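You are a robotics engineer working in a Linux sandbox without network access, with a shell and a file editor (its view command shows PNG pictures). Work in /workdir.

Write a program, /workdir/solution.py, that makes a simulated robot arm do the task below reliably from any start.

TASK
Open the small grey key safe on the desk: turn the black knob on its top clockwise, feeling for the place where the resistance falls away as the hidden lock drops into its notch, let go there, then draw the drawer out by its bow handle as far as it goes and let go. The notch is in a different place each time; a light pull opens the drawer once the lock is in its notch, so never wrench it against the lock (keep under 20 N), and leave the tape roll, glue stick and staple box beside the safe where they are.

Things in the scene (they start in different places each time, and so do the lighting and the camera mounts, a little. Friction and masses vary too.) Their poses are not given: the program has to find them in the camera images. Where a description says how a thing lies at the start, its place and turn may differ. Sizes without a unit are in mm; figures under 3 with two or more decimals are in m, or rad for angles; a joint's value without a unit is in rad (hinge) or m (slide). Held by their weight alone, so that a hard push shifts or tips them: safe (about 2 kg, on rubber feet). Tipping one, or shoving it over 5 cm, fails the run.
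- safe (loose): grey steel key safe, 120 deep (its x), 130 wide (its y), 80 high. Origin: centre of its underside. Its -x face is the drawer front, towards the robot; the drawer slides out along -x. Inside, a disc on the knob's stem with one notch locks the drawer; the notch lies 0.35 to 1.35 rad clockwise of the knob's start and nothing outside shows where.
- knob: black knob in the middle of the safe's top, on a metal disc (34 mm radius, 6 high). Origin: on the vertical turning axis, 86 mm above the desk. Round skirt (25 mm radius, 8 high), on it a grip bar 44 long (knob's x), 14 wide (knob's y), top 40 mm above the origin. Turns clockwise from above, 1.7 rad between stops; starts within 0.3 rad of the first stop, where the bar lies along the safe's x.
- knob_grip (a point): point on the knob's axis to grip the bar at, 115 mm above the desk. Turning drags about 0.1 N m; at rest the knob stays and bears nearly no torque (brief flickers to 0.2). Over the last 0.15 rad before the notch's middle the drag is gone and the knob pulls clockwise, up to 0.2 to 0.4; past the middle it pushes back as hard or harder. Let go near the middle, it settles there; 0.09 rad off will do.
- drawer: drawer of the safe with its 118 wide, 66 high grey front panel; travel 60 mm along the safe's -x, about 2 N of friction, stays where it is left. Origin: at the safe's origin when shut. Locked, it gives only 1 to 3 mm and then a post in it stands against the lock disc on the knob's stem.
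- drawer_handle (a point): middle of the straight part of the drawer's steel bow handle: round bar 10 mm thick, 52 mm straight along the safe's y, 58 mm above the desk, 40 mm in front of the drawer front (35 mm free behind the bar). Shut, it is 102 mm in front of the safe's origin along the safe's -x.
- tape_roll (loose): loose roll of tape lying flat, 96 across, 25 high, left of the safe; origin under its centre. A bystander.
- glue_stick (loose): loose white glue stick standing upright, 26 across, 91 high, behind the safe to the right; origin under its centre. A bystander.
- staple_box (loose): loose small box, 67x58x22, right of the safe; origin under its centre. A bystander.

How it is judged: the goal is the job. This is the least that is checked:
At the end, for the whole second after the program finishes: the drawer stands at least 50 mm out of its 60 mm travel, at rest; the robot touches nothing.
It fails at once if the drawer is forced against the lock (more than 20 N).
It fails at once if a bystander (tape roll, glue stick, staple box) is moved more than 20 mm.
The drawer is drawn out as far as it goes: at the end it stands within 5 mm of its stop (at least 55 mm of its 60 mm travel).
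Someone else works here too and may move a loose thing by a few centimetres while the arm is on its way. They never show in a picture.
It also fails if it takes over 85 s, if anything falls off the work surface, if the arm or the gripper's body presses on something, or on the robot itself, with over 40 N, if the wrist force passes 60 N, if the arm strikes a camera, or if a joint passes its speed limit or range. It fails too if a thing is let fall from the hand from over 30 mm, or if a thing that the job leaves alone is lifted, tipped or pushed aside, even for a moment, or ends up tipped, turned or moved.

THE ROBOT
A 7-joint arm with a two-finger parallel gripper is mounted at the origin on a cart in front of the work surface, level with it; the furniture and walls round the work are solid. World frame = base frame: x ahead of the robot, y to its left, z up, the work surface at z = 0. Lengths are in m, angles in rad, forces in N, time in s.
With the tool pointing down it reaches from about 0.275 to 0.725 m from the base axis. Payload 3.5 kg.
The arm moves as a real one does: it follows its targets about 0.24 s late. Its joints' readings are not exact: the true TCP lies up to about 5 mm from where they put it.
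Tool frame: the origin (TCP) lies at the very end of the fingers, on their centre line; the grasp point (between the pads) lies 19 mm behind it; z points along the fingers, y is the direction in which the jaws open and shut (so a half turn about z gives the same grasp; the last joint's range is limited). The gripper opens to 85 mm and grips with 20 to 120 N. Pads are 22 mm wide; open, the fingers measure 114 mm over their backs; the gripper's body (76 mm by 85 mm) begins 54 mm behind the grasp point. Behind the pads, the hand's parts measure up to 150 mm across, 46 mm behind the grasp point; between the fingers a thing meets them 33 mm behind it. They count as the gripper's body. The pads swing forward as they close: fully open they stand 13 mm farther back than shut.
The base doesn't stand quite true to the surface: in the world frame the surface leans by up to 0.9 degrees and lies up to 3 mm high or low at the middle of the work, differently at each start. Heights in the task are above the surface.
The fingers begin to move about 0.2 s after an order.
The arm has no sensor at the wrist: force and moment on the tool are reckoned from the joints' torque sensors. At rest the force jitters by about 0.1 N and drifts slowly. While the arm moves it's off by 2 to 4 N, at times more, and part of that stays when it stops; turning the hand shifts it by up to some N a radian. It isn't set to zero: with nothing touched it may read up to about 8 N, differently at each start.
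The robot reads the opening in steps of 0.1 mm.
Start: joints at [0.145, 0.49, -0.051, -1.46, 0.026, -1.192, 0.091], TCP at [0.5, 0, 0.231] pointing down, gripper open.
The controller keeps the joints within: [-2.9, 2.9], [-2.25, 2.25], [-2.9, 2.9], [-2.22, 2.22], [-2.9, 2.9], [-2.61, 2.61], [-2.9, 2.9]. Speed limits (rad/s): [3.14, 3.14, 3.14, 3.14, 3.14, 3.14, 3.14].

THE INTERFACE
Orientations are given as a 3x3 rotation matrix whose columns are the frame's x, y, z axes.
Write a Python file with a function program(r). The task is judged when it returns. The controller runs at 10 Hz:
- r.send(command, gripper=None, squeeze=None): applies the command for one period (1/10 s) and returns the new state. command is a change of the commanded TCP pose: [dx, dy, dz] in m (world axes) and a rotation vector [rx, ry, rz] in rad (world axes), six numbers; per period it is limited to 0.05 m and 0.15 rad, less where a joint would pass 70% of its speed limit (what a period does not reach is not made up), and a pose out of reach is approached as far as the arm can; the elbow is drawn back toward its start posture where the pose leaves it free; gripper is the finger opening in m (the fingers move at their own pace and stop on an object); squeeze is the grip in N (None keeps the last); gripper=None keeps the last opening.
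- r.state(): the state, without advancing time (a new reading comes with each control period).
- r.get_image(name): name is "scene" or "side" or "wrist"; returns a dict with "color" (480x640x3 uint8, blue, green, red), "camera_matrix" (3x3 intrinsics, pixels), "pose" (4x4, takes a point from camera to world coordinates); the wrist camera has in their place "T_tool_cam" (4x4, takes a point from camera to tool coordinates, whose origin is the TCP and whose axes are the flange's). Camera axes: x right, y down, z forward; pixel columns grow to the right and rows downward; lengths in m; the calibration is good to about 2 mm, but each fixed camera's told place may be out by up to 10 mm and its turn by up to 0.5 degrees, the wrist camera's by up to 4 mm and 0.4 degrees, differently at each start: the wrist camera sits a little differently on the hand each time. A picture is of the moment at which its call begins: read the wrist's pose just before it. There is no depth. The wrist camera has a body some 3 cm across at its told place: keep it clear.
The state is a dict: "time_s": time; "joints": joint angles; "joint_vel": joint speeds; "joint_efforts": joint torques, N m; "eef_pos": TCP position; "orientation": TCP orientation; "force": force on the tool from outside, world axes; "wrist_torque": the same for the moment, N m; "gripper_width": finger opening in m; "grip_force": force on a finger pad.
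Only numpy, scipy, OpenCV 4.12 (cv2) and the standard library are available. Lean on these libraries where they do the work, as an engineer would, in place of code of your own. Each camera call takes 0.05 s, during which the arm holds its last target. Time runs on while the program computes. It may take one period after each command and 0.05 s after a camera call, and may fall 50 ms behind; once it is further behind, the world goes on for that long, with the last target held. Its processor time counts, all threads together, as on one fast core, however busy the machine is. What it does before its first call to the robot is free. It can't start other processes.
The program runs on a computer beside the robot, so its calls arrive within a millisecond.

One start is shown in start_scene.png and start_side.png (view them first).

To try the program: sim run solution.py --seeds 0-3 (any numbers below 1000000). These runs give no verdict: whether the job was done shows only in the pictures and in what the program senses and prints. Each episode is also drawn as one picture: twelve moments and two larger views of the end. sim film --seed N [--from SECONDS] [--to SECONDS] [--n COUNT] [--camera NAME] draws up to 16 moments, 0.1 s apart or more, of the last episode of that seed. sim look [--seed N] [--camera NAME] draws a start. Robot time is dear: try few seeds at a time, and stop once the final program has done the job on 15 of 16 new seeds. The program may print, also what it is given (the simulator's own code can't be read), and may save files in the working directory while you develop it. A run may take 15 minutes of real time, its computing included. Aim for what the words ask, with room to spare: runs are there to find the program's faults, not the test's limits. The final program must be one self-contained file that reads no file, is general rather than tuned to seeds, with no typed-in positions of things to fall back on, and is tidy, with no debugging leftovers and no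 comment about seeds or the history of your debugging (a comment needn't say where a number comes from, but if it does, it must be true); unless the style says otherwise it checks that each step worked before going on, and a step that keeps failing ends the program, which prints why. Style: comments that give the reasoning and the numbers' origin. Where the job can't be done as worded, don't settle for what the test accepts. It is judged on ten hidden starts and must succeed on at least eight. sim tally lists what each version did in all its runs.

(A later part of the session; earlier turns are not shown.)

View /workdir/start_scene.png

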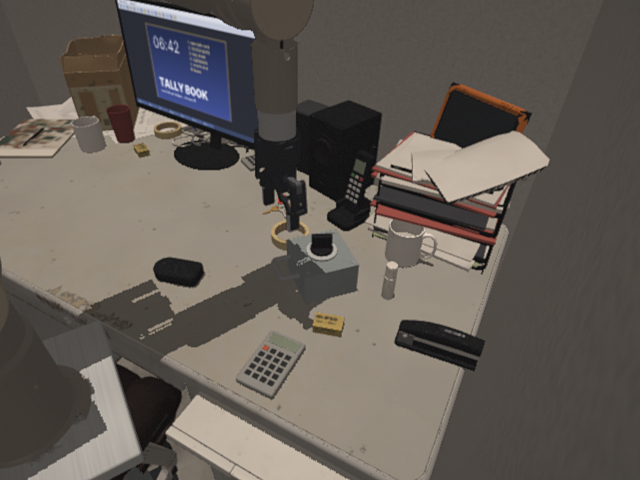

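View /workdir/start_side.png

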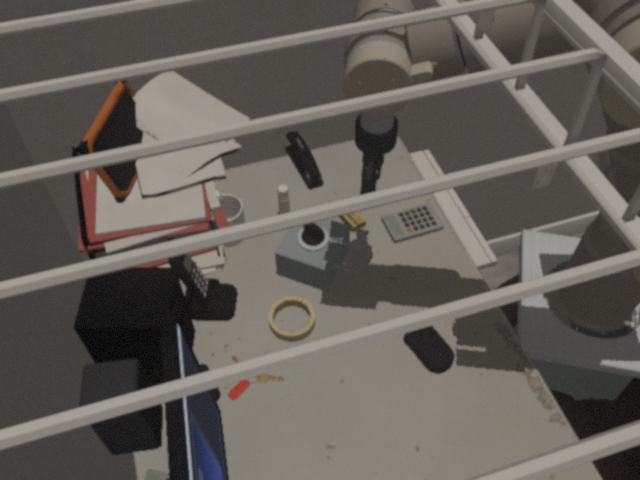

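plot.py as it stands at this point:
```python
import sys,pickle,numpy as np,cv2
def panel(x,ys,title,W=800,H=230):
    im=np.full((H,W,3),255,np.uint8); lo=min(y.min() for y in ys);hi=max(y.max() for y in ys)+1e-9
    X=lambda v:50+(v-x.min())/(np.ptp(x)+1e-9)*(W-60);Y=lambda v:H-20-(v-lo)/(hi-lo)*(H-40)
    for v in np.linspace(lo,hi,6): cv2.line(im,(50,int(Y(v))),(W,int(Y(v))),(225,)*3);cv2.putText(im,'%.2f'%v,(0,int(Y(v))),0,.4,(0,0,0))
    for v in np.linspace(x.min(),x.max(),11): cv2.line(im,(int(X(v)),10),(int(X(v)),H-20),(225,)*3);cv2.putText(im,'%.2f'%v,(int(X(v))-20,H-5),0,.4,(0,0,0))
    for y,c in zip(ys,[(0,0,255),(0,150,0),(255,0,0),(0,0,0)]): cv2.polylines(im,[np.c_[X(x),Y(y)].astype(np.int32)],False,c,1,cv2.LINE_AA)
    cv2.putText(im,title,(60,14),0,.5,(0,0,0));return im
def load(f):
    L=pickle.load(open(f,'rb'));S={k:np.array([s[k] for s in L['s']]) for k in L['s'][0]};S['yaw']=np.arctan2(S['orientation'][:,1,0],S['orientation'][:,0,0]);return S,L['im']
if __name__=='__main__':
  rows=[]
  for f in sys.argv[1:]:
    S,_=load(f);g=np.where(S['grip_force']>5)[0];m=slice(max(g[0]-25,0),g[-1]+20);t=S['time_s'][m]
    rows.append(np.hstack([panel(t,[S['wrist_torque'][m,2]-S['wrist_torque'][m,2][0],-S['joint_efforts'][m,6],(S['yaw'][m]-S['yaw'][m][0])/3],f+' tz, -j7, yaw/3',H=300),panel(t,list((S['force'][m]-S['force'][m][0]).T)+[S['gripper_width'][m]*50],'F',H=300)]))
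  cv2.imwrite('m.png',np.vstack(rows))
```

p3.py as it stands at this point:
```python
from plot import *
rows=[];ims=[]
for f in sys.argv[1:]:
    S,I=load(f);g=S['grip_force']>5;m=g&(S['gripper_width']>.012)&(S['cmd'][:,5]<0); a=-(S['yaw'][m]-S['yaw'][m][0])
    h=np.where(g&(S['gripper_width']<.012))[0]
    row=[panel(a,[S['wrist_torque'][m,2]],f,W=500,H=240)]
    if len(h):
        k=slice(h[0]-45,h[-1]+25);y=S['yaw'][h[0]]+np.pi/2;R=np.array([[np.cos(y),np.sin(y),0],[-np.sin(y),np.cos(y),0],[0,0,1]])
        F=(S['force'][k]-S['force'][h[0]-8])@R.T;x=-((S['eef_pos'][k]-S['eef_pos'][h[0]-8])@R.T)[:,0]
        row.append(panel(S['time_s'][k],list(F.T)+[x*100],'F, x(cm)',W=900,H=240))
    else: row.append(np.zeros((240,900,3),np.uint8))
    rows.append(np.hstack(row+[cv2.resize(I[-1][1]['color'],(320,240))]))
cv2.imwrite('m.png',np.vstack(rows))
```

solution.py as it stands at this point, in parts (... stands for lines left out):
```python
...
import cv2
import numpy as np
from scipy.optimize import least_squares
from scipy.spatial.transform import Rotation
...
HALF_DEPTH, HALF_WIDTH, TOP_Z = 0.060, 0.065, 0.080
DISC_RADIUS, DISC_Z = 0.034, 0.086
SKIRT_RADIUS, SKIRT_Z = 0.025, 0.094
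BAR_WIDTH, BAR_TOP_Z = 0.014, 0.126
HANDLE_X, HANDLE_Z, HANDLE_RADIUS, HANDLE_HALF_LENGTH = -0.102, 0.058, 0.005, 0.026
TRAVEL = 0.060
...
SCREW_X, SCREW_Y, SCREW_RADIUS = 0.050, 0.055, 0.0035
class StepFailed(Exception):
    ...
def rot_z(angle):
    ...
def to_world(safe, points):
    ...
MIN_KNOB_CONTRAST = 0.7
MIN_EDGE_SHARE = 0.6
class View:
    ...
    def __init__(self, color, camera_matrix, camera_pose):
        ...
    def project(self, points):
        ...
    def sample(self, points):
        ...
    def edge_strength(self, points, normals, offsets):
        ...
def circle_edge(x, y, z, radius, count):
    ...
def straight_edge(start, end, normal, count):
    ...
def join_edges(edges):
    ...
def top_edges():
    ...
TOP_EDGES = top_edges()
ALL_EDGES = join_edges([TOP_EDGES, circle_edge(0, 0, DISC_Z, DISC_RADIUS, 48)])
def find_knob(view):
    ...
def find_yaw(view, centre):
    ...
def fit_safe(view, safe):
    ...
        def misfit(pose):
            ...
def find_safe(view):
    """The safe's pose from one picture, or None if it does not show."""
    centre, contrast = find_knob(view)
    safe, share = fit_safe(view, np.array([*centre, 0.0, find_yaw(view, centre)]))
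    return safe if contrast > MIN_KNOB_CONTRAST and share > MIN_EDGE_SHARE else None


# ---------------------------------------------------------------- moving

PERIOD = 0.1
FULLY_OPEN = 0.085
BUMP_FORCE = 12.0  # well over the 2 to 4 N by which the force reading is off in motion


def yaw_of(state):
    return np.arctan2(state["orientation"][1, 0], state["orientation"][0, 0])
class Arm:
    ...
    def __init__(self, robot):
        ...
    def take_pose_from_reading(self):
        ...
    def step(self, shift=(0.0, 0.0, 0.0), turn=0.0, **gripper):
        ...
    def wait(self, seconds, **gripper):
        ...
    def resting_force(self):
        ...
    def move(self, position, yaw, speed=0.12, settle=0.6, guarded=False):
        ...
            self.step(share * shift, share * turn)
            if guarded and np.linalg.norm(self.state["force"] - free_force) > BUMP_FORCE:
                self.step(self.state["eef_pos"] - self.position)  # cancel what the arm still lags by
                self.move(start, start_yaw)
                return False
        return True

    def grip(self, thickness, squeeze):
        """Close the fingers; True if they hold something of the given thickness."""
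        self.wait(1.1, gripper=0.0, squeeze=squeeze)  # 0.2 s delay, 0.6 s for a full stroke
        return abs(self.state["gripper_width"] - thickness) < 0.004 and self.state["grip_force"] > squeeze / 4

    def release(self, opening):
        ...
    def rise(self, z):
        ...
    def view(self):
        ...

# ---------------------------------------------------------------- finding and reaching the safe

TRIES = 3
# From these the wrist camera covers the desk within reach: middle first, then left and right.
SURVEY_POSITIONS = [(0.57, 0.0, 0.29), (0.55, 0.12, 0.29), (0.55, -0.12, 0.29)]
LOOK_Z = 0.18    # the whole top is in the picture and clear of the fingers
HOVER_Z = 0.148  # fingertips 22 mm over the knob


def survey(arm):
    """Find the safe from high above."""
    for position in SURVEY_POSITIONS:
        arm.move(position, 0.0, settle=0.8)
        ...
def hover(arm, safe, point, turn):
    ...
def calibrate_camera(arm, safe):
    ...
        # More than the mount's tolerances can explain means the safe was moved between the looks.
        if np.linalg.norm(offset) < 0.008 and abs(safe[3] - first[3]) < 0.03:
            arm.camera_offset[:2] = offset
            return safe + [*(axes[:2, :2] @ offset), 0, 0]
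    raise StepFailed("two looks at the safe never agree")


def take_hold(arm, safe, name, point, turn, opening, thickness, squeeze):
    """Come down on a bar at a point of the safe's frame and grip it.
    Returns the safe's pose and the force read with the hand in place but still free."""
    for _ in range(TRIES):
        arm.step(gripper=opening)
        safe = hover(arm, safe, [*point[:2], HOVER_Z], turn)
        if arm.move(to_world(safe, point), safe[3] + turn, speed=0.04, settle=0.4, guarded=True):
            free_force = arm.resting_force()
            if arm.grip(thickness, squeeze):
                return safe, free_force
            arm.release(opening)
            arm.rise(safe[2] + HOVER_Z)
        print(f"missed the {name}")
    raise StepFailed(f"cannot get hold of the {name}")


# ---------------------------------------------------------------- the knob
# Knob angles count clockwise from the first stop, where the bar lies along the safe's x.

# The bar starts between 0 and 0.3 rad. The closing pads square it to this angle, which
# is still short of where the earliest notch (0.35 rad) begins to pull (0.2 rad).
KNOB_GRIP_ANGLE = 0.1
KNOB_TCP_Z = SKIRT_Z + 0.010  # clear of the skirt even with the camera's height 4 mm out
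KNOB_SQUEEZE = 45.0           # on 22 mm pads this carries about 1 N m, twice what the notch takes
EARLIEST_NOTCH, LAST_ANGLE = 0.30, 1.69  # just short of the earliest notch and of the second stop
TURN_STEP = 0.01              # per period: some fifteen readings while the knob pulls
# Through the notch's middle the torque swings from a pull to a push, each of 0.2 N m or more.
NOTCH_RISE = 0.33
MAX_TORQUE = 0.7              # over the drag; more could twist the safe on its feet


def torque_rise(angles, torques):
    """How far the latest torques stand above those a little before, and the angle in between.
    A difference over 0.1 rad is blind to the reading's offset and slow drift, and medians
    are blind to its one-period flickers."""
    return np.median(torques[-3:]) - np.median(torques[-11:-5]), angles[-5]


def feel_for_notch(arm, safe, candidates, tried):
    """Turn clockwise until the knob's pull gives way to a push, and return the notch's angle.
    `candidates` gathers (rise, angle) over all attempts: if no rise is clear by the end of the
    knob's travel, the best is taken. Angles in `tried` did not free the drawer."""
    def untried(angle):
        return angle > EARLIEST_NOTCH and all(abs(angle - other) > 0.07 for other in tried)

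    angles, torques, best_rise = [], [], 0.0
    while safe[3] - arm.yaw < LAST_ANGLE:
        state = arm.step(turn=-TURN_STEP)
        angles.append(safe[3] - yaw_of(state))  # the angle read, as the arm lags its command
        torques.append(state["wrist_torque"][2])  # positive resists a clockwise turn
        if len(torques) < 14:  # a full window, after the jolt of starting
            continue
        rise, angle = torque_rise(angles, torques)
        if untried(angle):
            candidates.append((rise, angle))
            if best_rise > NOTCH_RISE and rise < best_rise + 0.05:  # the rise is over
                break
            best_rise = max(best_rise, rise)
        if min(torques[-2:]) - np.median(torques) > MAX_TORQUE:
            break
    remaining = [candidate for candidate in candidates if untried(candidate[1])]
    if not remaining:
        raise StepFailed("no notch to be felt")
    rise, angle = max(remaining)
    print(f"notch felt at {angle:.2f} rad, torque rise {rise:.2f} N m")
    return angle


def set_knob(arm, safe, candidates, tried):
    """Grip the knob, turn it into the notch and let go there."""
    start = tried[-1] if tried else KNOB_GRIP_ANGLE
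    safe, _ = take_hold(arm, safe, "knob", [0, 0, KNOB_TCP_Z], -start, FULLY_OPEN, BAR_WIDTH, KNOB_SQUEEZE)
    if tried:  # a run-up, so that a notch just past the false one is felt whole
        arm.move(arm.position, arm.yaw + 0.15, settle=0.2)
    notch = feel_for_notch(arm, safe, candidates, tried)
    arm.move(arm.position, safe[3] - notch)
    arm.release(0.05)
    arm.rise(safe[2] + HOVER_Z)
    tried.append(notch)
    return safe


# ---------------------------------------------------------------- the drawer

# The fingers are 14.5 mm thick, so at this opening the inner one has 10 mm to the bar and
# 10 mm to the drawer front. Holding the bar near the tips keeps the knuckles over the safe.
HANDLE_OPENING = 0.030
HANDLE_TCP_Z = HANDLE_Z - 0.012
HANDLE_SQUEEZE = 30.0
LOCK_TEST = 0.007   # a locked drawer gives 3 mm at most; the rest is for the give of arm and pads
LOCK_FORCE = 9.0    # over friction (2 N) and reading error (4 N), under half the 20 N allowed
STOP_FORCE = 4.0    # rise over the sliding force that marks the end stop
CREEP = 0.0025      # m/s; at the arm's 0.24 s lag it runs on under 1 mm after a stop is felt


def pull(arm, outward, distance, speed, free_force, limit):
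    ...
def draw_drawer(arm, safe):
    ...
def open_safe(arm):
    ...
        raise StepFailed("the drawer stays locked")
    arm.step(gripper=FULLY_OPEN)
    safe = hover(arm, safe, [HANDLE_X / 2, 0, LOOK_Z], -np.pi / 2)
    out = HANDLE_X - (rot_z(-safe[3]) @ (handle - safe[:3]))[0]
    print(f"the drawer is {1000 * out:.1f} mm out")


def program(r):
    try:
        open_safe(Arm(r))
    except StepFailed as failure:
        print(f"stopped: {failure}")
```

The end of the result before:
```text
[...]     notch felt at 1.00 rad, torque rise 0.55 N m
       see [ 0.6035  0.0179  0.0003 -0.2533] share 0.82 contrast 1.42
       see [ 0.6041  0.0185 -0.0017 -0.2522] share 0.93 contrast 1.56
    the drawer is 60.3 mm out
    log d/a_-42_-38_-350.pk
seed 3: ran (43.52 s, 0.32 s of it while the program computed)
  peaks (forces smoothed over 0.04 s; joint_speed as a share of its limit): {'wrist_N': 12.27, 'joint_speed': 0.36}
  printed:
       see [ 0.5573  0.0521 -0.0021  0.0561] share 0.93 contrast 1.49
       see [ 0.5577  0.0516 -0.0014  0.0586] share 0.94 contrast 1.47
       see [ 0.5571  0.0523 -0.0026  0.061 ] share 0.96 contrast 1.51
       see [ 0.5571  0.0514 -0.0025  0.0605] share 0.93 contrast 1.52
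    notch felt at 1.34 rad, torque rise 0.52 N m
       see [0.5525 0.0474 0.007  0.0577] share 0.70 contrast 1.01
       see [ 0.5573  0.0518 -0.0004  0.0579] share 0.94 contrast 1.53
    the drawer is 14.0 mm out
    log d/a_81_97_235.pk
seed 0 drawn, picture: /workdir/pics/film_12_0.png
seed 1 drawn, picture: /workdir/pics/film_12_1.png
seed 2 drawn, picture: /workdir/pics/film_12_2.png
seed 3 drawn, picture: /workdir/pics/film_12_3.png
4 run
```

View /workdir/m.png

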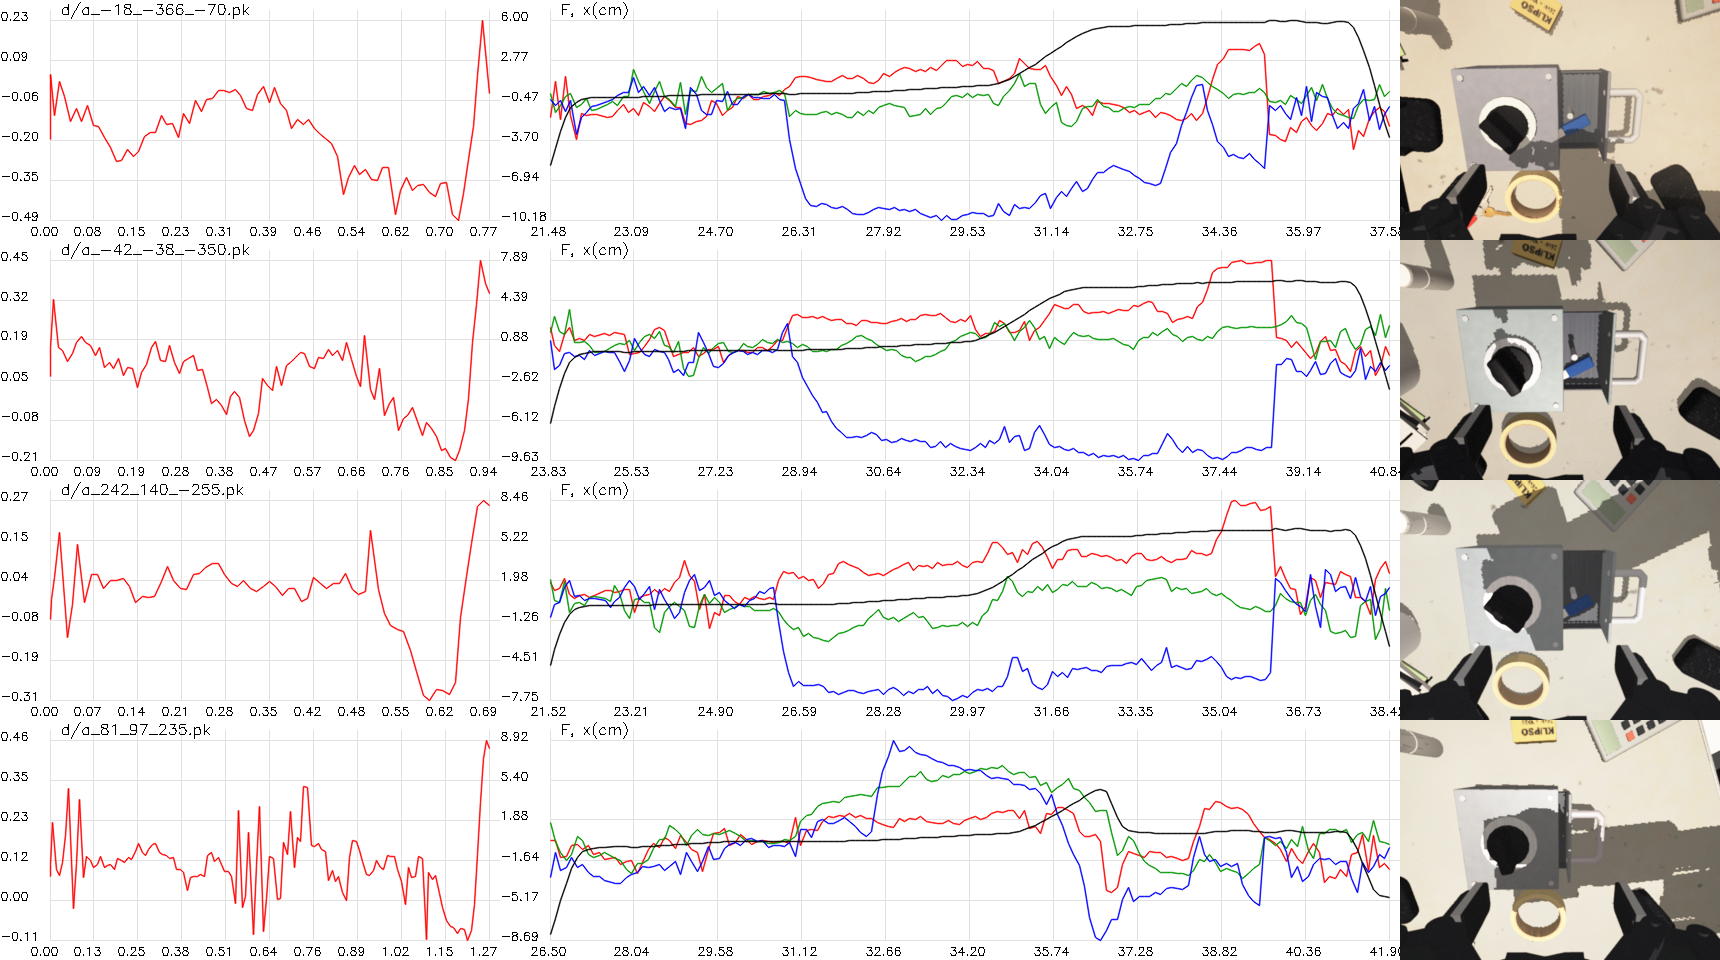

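```bash
cd /workdir; cat > p4.py <<'E'
from plot import *
from solution import *
import glob
np.set_printoptions(precision=4,suppress=True)
ims=[]
for f in sorted(glob.glob('d/a_*')):
    S,I=load(f); ims.append(I[4][1]['color'])
cv2.imwrite('m.png',np.vstack([np.hstack(ims[:2]),np.hstack(ims[2:4])]))
K=I[0][1]['camera_matrix'];C=I[0][1]['T_tool_cam'];T=np.eye(4);T[:3,:3]=np.diag([1,-1,-1]);T[:3,3]=[.5,0,.231]
for s,i in ((0,1),(1,2),(2,3),(3,4),(7,9),(13,15)):
    print(s,find_safe(View(cv2.imread(f'pics/look_{i}.png'),K,T@C)))
E
python3 p4.py
cat > p5.py <<'E'
from plot import *
from solution import *
for f in sys.argv[1:]:
    S,I=load(f);m=(S['grip_force']>5)&(S['gripper_width']>.012)&(np.abs(S['cmd'][:,5]+.01)<1e-9); a=-(S['yaw'][m]-S['yaw'][m][0]);t=S['wrist_torque'][m,2]
    r=np.array([torque_rise(a[:n],t[:n]) for n in range(14,len(a)+1)]); b=r[:,0].argmax(); o=np.abs(r[:,1]-r[b,1])>.09
    F=S['force'][m]-S['force'][np.where(m)[0][0]-12]
    print(f,'peak %.2f at %.2f, other %.2f'%(*r[b],r[o,0].max()),'maxF',np.abs(F).max(0).round(1))
E
python3 p5.py d/e1* d/a_*
```

View /workdir/m.png

```text
0 [ 0.592  -0.0135  0.0091 -0.2831]
1 None
2 [ 0.6026  0.0153 -0.0037 -0.2446]
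3 [0.5599 0.0509 0.0031 0.06  ]
7 [0.5338 0.0677 0.0027 0.2353]
13 None
d/e1_-265_435_93.pk peak 0.44 at 0.60, other 0.18 maxF [3.2 2.6 8.1]
d/e1_242_140_-255.pk peak 0.51 at 0.66, other 0.12 maxF [6.1 9.2 7.2]
d/e1_94_-221_-28.pk peak 0.62 at 0.62, other 0.18 maxF [5.3 7.  6.2]
d/a_-18_-366_-70.pk peak 0.43 at 0.74, other 0.12 maxF [6.9 4.9 2.6]
d/a_-42_-38_-350.pk peak 0.55 at 0.90, other 0.17 maxF [2.8 7.  7.8]
d/a_242_140_-255.pk peak 0.54 at 0.65, other 0.06 maxF [3.9 6.9 1.8]
d/a_81_97_235.pk peak 0.52 at 1.24, other 0.21 maxF [6.7 7.2 3.2]
```

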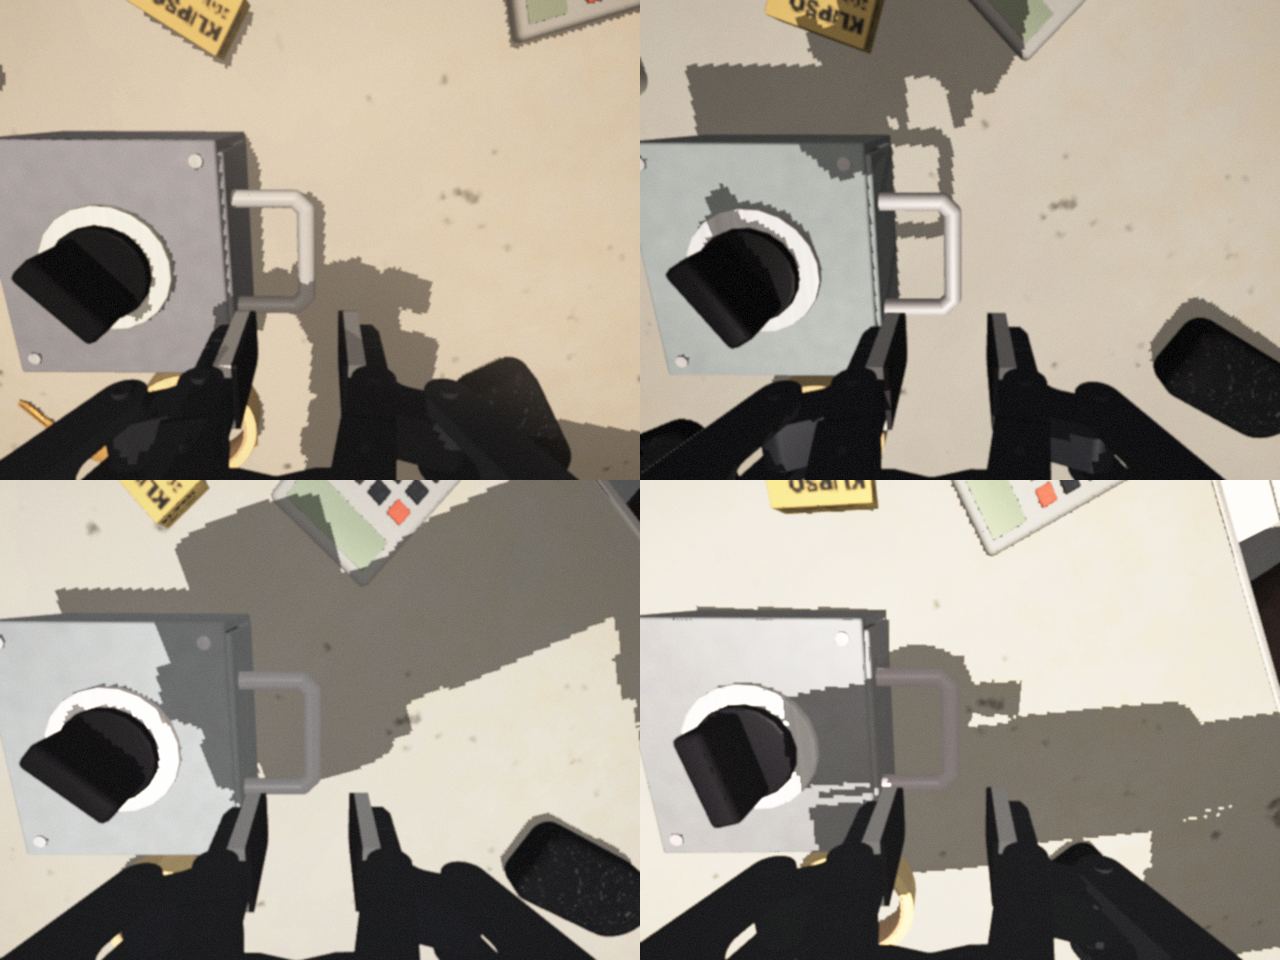

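```bash
cd /workdir; python3 - <<'E'
s=open('solution.py').read()
def rep(a,b):
    global s
    assert s.count(a)==1,a
    s=s.replace(a,b)
rep('''    def grip(self, thickness''','''    def give(self, free_force, slack):
        """The shift by which to yield, this period, to a load of more than `slack` on any axis."""
        load = self.state["force"] - free_force
        return GIVE * (load - np.clip(load, -slack, slack))

    def grip(self, thickness''')
rep('''in motion

''','''in motion
# Metres yielded per newton and period. Arm, fingers and safe together are about 5 N/mm stiff,
# so this sheds a tenth of a load each period: slow enough to be stable at the arm's lag.
GIVE = 2e-5

''')
a=s.index('def take_hold');b=s.index('# ---------------------------------------------------------------- the knob')
s=s[:a]+'''def has_moved(arm, safe):
    seen = find_safe(arm.view())
    return seen is not None and np.linalg.norm((seen - safe)[:2]) > 0.008


def take_hold(arm, safe, name, point, turn, opening, thickness, squeeze):
    """Come down on a bar at a point of the safe's frame and grip it.
    Returns the safe's pose and the force read with the hand in place but still free."""
    # Farther than 30 mm from the safe's middle, part of its top leaves the picture.
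    look_from = [max(point[0], -0.03), 0, HOVER_Z]
    for _ in range(TRIES):
        arm.step(gripper=opening)
        safe = hover(arm, safe, look_from, turn)
        yaw = safe[3] + turn
        arm.move(to_world(safe, [*point[:2], HOVER_Z]), yaw, settle=0.2)
        if arm.move(to_world(safe, point), yaw, speed=0.04, settle=0.4, guarded=True):
            free_force = arm.resting_force()
            if not has_moved(arm, safe) and arm.grip(thickness, squeeze):
                return safe, free_force
            arm.release(opening)
            arm.rise(safe[2] + HOVER_Z)
        print(f"missed the {name}")
    raise StepFailed(f"cannot get hold of the {name}")


'''+s[b:]
rep("def feel_for_notch(arm, safe, candidates","def feel_for_notch(arm, safe, free_force, candidates")
rep("arm.step(turn=-TURN_STEP)","arm.step(arm.give(free_force, KNOB_SLACK), -TURN_STEP)")
rep('''    safe, _ = take_hold(arm, safe, "knob", [0, 0, KNOB_TCP_Z], -start, FULLY_OPEN, BAR_WIDTH, KNOB_SQUEEZE)''','''    safe, free_force = take_hold(arm, safe, "knob", [0, 0, KNOB_TCP_Z], -start,
                                 FULLY_OPEN, BAR_WIDTH, KNOB_SQUEEZE)''')
rep("feel_for_notch(arm, safe, candidates, tried)\n    arm","feel_for_notch(arm, safe, free_force, candidates, tried)\n    arm")
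rep('''EARLIEST_NOTCH, L''','''KNOB_SLACK = 4.0              # turning the hand shifts the force reading by some N
EARLIEST_NOTCH, L''')
a=s.index('HANDLE_SQUEEZE =');b=s.index('def program')
s=s[:a]+'''HANDLE_SQUEEZE = 20.0  # the least: the pull is square to the pads and needs no friction
HANDLE_SLACK = 1.5     # some 7 N upward on the handle would lift the safe's front
LOCK_TEST = 0.007      # a locked drawer gives 3 mm at most; the rest is for the give of arm and pads
LOCK_FORCE = 8.0       # over friction (2 N) and reading error (4 N), far under the 20 N allowed
STOP_FORCE = 4.0       # rise over the sliding force that marks the end stop
CREEP = 0.0025         # m/s; at the arm's 0.24 s lag it runs on under 1 mm after a stop is felt
SLIDE = 0.015          # m/s, between lock and end stop
STOP_MARGIN = 0.004    # the end stop's place is known to about 2 mm; twice that is crept
FULLY_OUT = TRAVEL - 0.003


def pull(arm, outward, distance, speed, free_force, limit):
    """Pull by a distance, yielding across the pull so that the drawer's guides lead the hand.
    Returns False, having eased off, if the pull passes `limit` first."""
    steps = int(np.ceil(distance / (speed * PERIOD)))
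    for _ in range(steps):
        give = arm.give(free_force, HANDLE_SLACK)
        state = arm.step(outward * (distance / steps - give @ outward) + give)
        if (free_force - state["force"]) @ outward > limit:
            arm.step(-outward * (0.3 * speed + 0.0005))  # the lag, and some of the strain
            return False
    return True


def drawer_travel(safe, handle):
    return HANDLE_X - (handle - safe[:3]) @ rot_z(safe[3])[:, 0]


def draw_drawer(arm, safe, out):
    """Grip the handle of the drawer that stands `out` and draw it until something stops it.
    Returns the safe's pose and where the handle was let go."""
    safe, free_force = take_hold(arm, safe, "handle", [HANDLE_X - out, 0, HANDLE_TCP_Z], -np.pi / 2,
                                 HANDLE_OPENING, 2 * HANDLE_RADIUS, HANDLE_SQUEEZE)
    outward, start = -rot_z(safe[3])[:, 0], arm.position
    if out > LOCK_TEST or pull(arm, outward, LOCK_TEST, CREEP, free_force, LOCK_FORCE):
        to_go = TRAVEL - STOP_MARGIN - drawer_travel(safe, arm.position)
        if pull(arm, outward, to_go, SLIDE, free_force, LOCK_FORCE):
            arm.wait(0.3)
            sliding_force = arm.resting_force()
            pull(arm, outward, 2 * STOP_MARGIN, CREEP, sliding_force, STOP_FORCE)
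    else:  # locked: take the drawer's post off the lock disc again
        arm.move(arm.position + outward * ((start - arm.position) @ outward), arm.yaw, settle=0.0)
    handle = arm.wait(0.5)[-1]["eef_pos"]
    arm.release(HANDLE_OPENING)
    arm.rise(safe[2] + HOVER_Z)
    return safe, handle


# ---------------------------------------------------------------- the job

def open_safe(arm):
    safe = calibrate_camera(arm, survey(arm))
    candidates, tried, out = [], [], 0.0
    for _ in range(TRIES):
        if out < LOCK_TEST:
            safe = set_knob(arm, safe, candidates, tried)
        safe, handle = draw_drawer(arm, safe, out)
        if drawer_travel(safe, handle) < LOCK_TEST:
            print("the drawer is still locked")
            continue
        # Look again: had the safe slid after the hand, the drawer would be short by as much.
        safe = hover(arm, safe, [-0.03, 0, LOOK_Z], -np.pi / 2)
        out = drawer_travel(safe, handle)
        print(f"the drawer is {1000 * out:.0f} mm out")
        if out > FULLY_OUT:
            return
    raise StepFailed("the drawer does not come all the way out")


'''+s[b:]
open('solution.py','w').write(s)
E
cat solution.py hook.py | sed s/TAG/b/ > dev.py; sim run dev.py --seeds 1,3,4,5; python3 p3.py d/b_*; python3 p5.py d/b_*
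```

View /workdir/m.png

```text
seed 1: ran (42.89 s, 0.49 s of it while the program computed)
  peaks (forces smoothed over 0.04 s; joint_speed as a share of its limit): {'wrist_N': 11.64, 'joint_speed': 0.39}
  printed:
       see [0.6227 0.1252 0.0024 0.2753] share 0.99 contrast 1.61
       see [0.6269 0.1249 0.0002 0.2758] share 0.97 contrast 1.28
       see [ 0.6223  0.125  -0.0001  0.2771] share 1.00 contrast 1.28
       see [ 0.6245  0.1223 -0.      0.2787] share 0.98 contrast 1.37
       see [ 0.6244  0.1221 -0.0003  0.2795] share 0.91 contrast 1.51
    notch felt at 0.84 rad, torque rise 0.63 N m
       see [0.6241 0.1224 0.0009 0.2753] share 0.88 contrast 1.55
       see [0.4995 0.0723 0.0022 0.5884] share 0.25 contrast 0.38
       see [ 0.6249  0.1231 -0.0004  0.2771] share 0.93 contrast 1.50
    the drawer is 61 mm out
    log d/b_-18_-366_-70.pk
seed 3: ran (48.21 s, 0.31 s of it while the program computed)
  peaks (forces smoothed over 0.04 s; joint_speed as a share of its limit): {'wrist_N': 13.28, 'joint_speed': 0.36}
  printed:
       see [ 0.5573  0.0521 -0.0021  0.0561] share 0.93 contrast 1.49
       see [ 0.5577  0.0516 -0.0014  0.0586] share 0.94 contrast 1.47
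       see [ 0.5571  0.0523 -0.0026  0.061 ] share 0.96 contrast 1.51
       see [ 0.5571  0.0514 -0.0025  0.0607] share 0.93 contrast 1.51
       see [ 0.5571  0.0512 -0.0026  0.0626] share 0.90 contrast 1.51
    notch felt at 1.35 rad, torque rise 0.48 N m
       see [ 0.5567  0.0515 -0.0004  0.0584] share 0.87 contrast 1.51
       see [ 0.491   0.0371 -0.0021  0.4833] share 0.45 contrast 0.24
       see [ 0.554   0.0513 -0.0008  0.0619] share 0.86 contrast 1.49
    the drawer is 60 mm out
    log d/b_81_97_235.pk
seed 4: ran (47.72 s, 0.42 s of it while the program computed)
  peaks (forces smoothed over 0.04 s; joint_speed as a share of its limit): {'wrist_N': 14.97, 'joint_speed': 0.35}
  printed:
       see [ 0.6178 -0.0142  0.0021 -0.243 ] share 0.95 contrast 1.40
       see [ 0.6172 -0.016  -0.0004 -0.2412] share 0.98 contrast 1.50
       see [ 0.6174 -0.0153 -0.0004 -0.2413] share 0.96 contrast 1.44
       see [ 0.6169 -0.0157 -0.0006 -0.2408] share 0.94 contrast 1.47
       see [ 0.6167 -0.0161 -0.0008 -0.2408] share 0.90 contrast 1.49
    notch felt at 1.30 rad, torque rise 0.54 N m
       see [ 0.6175 -0.0152 -0.0008 -0.239 ] share 0.83 contrast 1.53
       see [ 0.5412 -0.0081 -0.0002  0.5097] share 0.44 contrast 0.45
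       see [ 0.6174 -0.015  -0.0001 -0.2399] share 0.86 contrast 1.51
    the drawer is 60 mm out
    log d/b_-432_-161_-67.pk
seed 5: ran (46.49 s, 0.39 s of it while the program computed)
  peaks (forces smoothed over 0.04 s; joint_speed as a share of its limit): {'wrist_N': 10.81, 'joint_speed': 0.34}
  printed:
       see [ 0.6072 -0.0056 -0.0019 -0.1603] share 0.97 contrast 1.70
       see [ 0.6023 -0.0075 -0.0034 -0.1601] share 0.97 contrast 1.36
       see [ 0.6061 -0.0064 -0.0038 -0.1574] share 0.97 contrast 1.71
       see [ 0.6034 -0.005  -0.0039 -0.1556] share 0.97 contrast 1.74
       see [ 0.6032 -0.005  -0.004  -0.1539] share 0.93 contrast 1.78
    notch felt at 1.21 rad, torque rise 0.62 N m
       see [ 0.6031 -0.005  -0.0024 -0.1638] share 0.89 contrast 1.51
       see [ 0.5261 -0.0049 -0.0018  0.1104] share 0.51 contrast 0.35
       see [ 0.603  -0.0045 -0.0035 -0.159 ] share 0.92 contrast 1.46
    the drawer is 60 mm out
    log d/b_-74_-208_-95.pk
seed 1 drawn, picture: /workdir/pics/film_16_1.png
seed 3 drawn, picture: /workdir/pics/film_16_3.png
seed 4 drawn, picture: /workdir/pics/film_16_4.png
seed 5 drawn, picture: /workdir/pics/film_16_5.png
4 run
d/b_-18_-366_-70.pk peak 0.63 at 0.74, other 0.11 maxF [4.8 6.4 3.4]
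d/b_-432_-161_-67.pk peak 0.54 at 1.20, other 0.15 maxF [5.6 6.1 6.6]
d/b_-74_-208_-95.pk peak 0.62 at 1.11, other 0.28 maxF [3.7 6.8 5.8]
d/b_81_97_235.pk peak 0.48 at 1.24, other 0.27 maxF [6.1 6.4 6. ]
```

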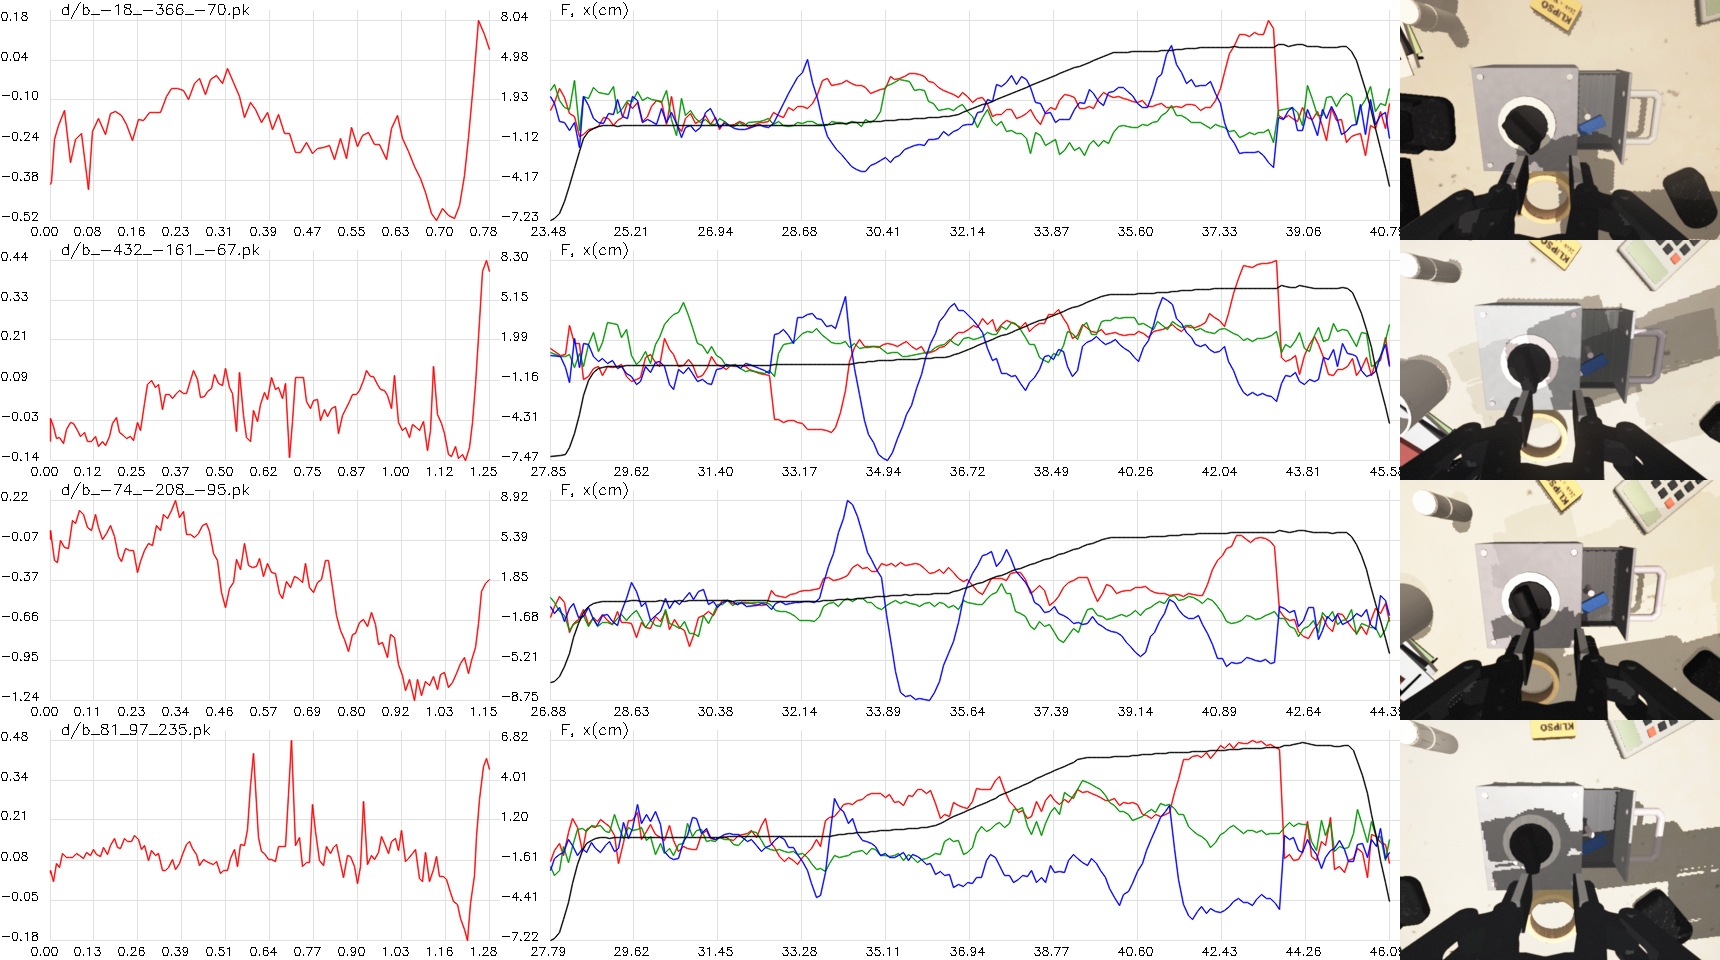

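```bash
cd /workdir; cat > p4.py <<'E'
from plot import *
from solution import *
import glob
ims=[]
for f in sorted(glob.glob('d/b_*')):
    S,I=load(f); ims.append(I[6][1]['color'])
cv2.imwrite('m.png',np.vstack([np.hstack(ims[:2]),np.hstack(ims[2:4])]))
for f in sorted(glob.glob('d/[abe]*')):
    S,I=load(f);m=(S['grip_force']>5)&(S['gripper_width']>.012)&(np.abs(S['cmd'][:,5]+.01)<1e-9); i=np.where(m)[0]; t=S['wrist_torque'][i[0]:i[-1]+2,2]
    o=''
    for na,b0,b1 in ((3,11,5),(4,12,6),(5,13,7),(4,11,7),(5,12,7)):
        r=np.array([np.median(t[n-na:n])-np.median(t[n-b0:n-b1]) for n in range(20,len(t)+1)]);b=r.argmax()
        o+='  %.2f/%.2f'%(r[b],r[np.abs(np.arange(len(r))-b)>9].max())
    print(o,f)
E
python3 p4.py
```

View /workdir/m.png

```text
  0.61/0.12  0.54/0.11  0.43/0.12  0.55/0.13  0.44/0.12 d/a_-18_-366_-70.pk
  0.55/0.17  0.54/0.18  0.53/0.18  0.55/0.20  0.53/0.18 d/a_-42_-38_-350.pk
  0.54/0.06  0.54/0.06  0.54/0.07  0.54/0.06  0.54/0.07 d/a_242_140_-255.pk
  0.52/0.21  0.51/0.17  0.50/0.17  0.51/0.19  0.50/0.17 d/a_81_97_235.pk
  0.63/0.11  0.60/0.11  0.58/0.11  0.61/0.12  0.58/0.11 d/b_-18_-366_-70.pk
  0.54/0.15  0.54/0.15  0.54/0.15  0.54/0.15  0.54/0.15 d/b_-432_-161_-67.pk
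  0.62/0.28  0.63/0.28  0.63/0.27  0.61/0.32  0.62/0.27 d/b_-74_-208_-95.pk
  0.48/0.27  0.47/0.20  0.47/0.13  0.51/0.21  0.49/0.13 d/b_81_97_235.pk
  0.61/0.18  0.54/0.18  0.48/0.17  0.54/0.16  0.45/0.18 d/e1_-265_435_93.pk
  0.51/0.12  0.52/0.12  0.53/0.11  0.56/0.12  0.54/0.12 d/e1_242_140_-255.pk
  0.62/0.18  0.62/0.16  0.62/0.16  0.64/0.18  0.63/0.17 d/e1_94_-221_-28.pk
```

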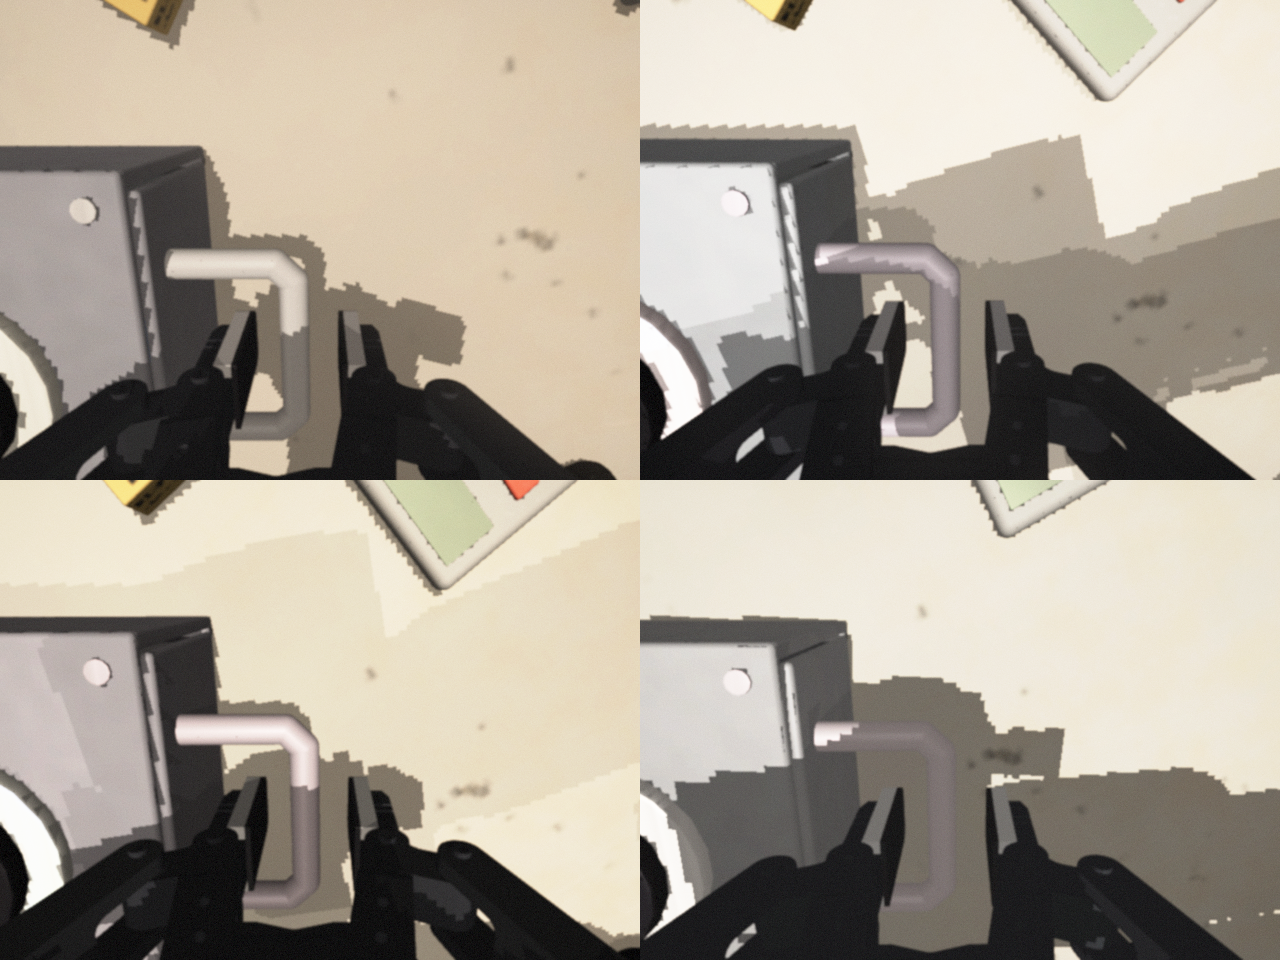

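```bash
cd /workdir; python3 - <<'E'
s=open('solution.py').read()
def rep(a,b):
    global s
    assert s.count(a)==1,a
    s=s.replace(a,b)
rep('''

# ---------------------------------------------------------------- moving''','''

def front_screw_x(view, safe):
    """Where the front right screw shows along the safe's x, against where it should be.
    It is the one mark of the safe's body that stays in the picture while the handle is held."""
    points, normals = circle_edge(-SCREW_X, -SCREW_Y, TOP_Z + 0.001, SCREW_RADIUS, 24)
    dx, dy = np.meshgrid(np.arange(-0.014, 0.005, 0.0004), np.arange(-0.004, 0.004, 0.0004))
    shifts = np.c_[dx.ravel(), dy.ravel(), np.zeros(dx.size)]
    rims = to_world(safe, shifts[:, None] + points)
    half_step = 0.0007 * normals @ rot_z(safe[3]).T
    brighter_inside = (view.sample(rims - half_step) - view.sample(rims + half_step)).mean(axis=2)
    # Clipped, so that a faint whole rim beats a piece of a shadow's border.
    score = np.clip(np.nan_to_num(brighter_inside), -0.1, 0.1).mean(axis=1)
    return shifts[score.argmax(), 0]


# ---------------------------------------------------------------- moving''')
rep('''# Metres yielded per newton and period. Arm, fingers and safe together are about 5 N/mm stiff,
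# so this sheds a tenth of a load each period: slow enough to be stable at the arm's lag.
GIVE = 2e-5''','''# Metres yielded per newton and period. With arm, fingers and safe some 10 N/mm stiff, this
# sheds a tenth of a load each period; at the arm's lag, twice as much makes the hand bob.
GIVE = 1e-5''')
rep('''    # Farther than 30 mm from the safe's middle, part of its top leaves the picture.
    look_from = [max(point[0], -0.03), 0, HOVER_Z]
''','''    look_from = [max(point[0], LOOK_X), 0, HOVER_Z]
    safe_in_view = point[0] >= LOOK_X
''')
rep("if not has_moved(arm, safe) and","if not (safe_in_view and has_moved(arm, safe)) and")
rep("HOVER_Z = 0.148 ","LOOK_X = -0.03   # farther from the safe's middle, part of its top leaves the picture\nHOVER_Z = 0.148 ")
rep("[-0.03, 0, LOOK_Z]","[LOOK_X, 0, LOOK_Z]")
rep("np.median(torques[-3:]) - np.median(torques[-11:-5]), angles[-5]","np.median(torques[-4:]) - np.median(torques[-12:-6]), angles[-6]")
rep("len(torques) < 14","len(torques) < 15")
rep('''each of 0.2 N m or more.
NOTCH_RISE = 0.33''','''each of 0.2 N m or more.
# Measured by torque_rise: over 0.45 N m in the notch, under 0.3 N m elsewhere.
NOTCH_RISE = 0.38''')
rep("np.median(torques) > MAX","np.median(torques[-25:]) > MAX")
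rep("LOCK_TEST = 0.007      # a locked drawer gives 3 mm at most; the rest is for the give of arm and pads","LOCK_TEST = 0.008      # a locked drawer gives 3 mm at most; 5 mm more show by force or by eye")
rep("STOP_FORCE = 4.0 ","STOP_FORCE = 3.0 ")
rep('''def drawer_travel(''','''def is_unlocked(arm, safe, outward, free_force):
    """A short, light trial pull. Force alone does not tell: on a smooth desk the whole safe
    slides at about the force limit, so the camera must also see its body stay behind."""
    before = front_screw_x(arm.view(), safe)
    if not pull(arm, outward, LOCK_TEST, CREEP, free_force, LOCK_FORCE):
        return False
    return before - front_screw_x(arm.view(), safe) < 0.002


def drawer_travel(''')
rep("out > LOCK_TEST or pull(arm, outward, LOCK_TEST, CREEP, free_force, LOCK_FORCE)","out > LOCK_TEST or is_unlocked(arm, safe, outward, free_force)")
open('solution.py','w').write(s)
E
cat >> hook.py <<'E'
_fs=front_screw_x
def front_screw_x(v,s):
    x=_fs(v,s); print('   screw %.1f'%(x*1000)); return x
E
cat > false.py <<'E'
_ffn=feel_for_notch
def feel_for_notch(arm,safe,ff,c,tried):
    if not tried:
        arm.move(arm.position,safe[3]-0.35); return 0.35
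    return _ffn(arm,safe,ff,c,tried)
E
cat solution.py hook.py false.py| sed s/TAG/c/ > dev.py; sim run dev.py --seeds 2,3,5; python3 p3.py d/c_*
```

View /workdir/m.png

```text
seed 2: ran (66.02 s, 0.57 s of it while the program computed)
  peaks (forces smoothed over 0.04 s; joint_speed as a share of its limit): {'wrist_N': 20.22, 'joint_speed': 0.35}
  printed:
       see [ 0.602   0.017  -0.0019 -0.2377] share 0.85 contrast 1.59
       see [ 0.605   0.0208 -0.0016 -0.2474] share 0.94 contrast 1.70
       see [ 0.6016  0.0181 -0.0017 -0.239 ] share 0.93 contrast 1.67
       see [ 0.6046  0.0174 -0.0019 -0.2394] share 0.95 contrast 1.79
       see [ 0.6046  0.0176 -0.002  -0.2366] share 0.91 contrast 1.82
       see [ 0.604   0.0176 -0.0005 -0.2442] share 0.84 contrast 1.62
       screw -0.0
    the drawer is still locked
       see [ 0.6026  0.0179 -0.0012 -0.2393] share 0.94 contrast 1.68
       see [ 0.6026  0.0181 -0.0014 -0.2413] share 0.87 contrast 1.76
    notch felt at 1.02 rad, torque rise 0.60 N m
       see [ 0.6024  0.0181 -0.0011 -0.2465] share 0.88 contrast 1.48
       screw -0.0
       screw -0.0
       see [ 0.6026  0.0184 -0.0018 -0.2451] share 0.89 contrast 1.47
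    the drawer is 60 mm out
    log d/c_-42_-38_-350.pk
seed 3: ran (70.06 s, 0.41 s of it while the program computed)
  peaks (forces smoothed over 0.04 s; joint_speed as a share of its limit): {'wrist_N': 15.51, 'joint_speed': 0.36}
  printed:
       see [ 0.5573  0.0521 -0.0021  0.0561] share 0.93 contrast 1.49
       see [ 0.5577  0.0516 -0.0014  0.0586] share 0.94 contrast 1.47
       see [ 0.5572  0.0523 -0.0025  0.0608] share 0.97 contrast 1.51
       see [ 0.5571  0.0514 -0.0025  0.0595] share 0.94 contrast 1.51
       see [ 0.557   0.0512 -0.0027  0.0628] share 0.89 contrast 1.51
       see [ 0.5568  0.0515 -0.0003  0.0558] share 0.85 contrast 1.32
       screw -1.2
    the drawer is still locked
       see [ 0.5534  0.0513 -0.0027  0.0647] share 0.95 contrast 1.54
       see [ 0.5532  0.0509 -0.0027  0.0636] share 0.89 contrast 1.52
    notch felt at 1.34 rad, torque rise 0.61 N m
       see [ 0.5532  0.0511 -0.0004  0.0583] share 0.89 contrast 1.49
       screw -1.6
       screw -1.6
       see [ 0.5498  0.0513 -0.0013  0.0608] share 0.85 contrast 1.48
    the drawer is 60 mm out
    log d/c_81_97_235.pk
seed 5: ran (68.65 s, 0.65 s of it while the program computed)
  peaks (forces smoothed over 0.04 s; joint_speed as a share of its limit): {'wrist_N': 19.93, 'joint_speed': 0.34}
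  printed:
       see [ 0.6072 -0.0056 -0.0019 -0.1603] share 0.97 contrast 1.70
       see [ 0.6023 -0.0075 -0.0034 -0.1601] share 0.97 contrast 1.36
       see [ 0.6061 -0.0064 -0.0038 -0.1574] share 0.97 contrast 1.71
       see [ 0.6034 -0.005  -0.0039 -0.1556] share 0.96 contrast 1.74
       see [ 0.6032 -0.005  -0.004  -0.1538] share 0.93 contrast 1.77
       see [ 0.6028 -0.0054 -0.0021 -0.1604] share 0.77 contrast 1.26
       screw -0.4
       screw -3.6
    the drawer is still locked
       see [ 0.6    -0.0043 -0.0036 -0.1593] share 0.95 contrast 1.72
       see [ 0.5998 -0.0043 -0.0037 -0.1588] share 0.91 contrast 1.72
    notch felt at 1.21 rad, torque rise 0.78 N m
       see [ 0.5992 -0.0049 -0.0017 -0.166 ] share 0.78 contrast 1.49
       screw -0.4
       screw -0.4
       see [ 0.6003 -0.0037 -0.0035 -0.1663] share 0.91 contrast 1.45
    the drawer is 60 mm out
    log d/c_-74_-208_-95.pk
seed 2 drawn, picture: /workdir/pics/film_19_2.png
seed 3 drawn, picture: /workdir/pics/film_19_3.png
seed 5 drawn, picture: /workdir/pics/film_19_5.png
3 run
```

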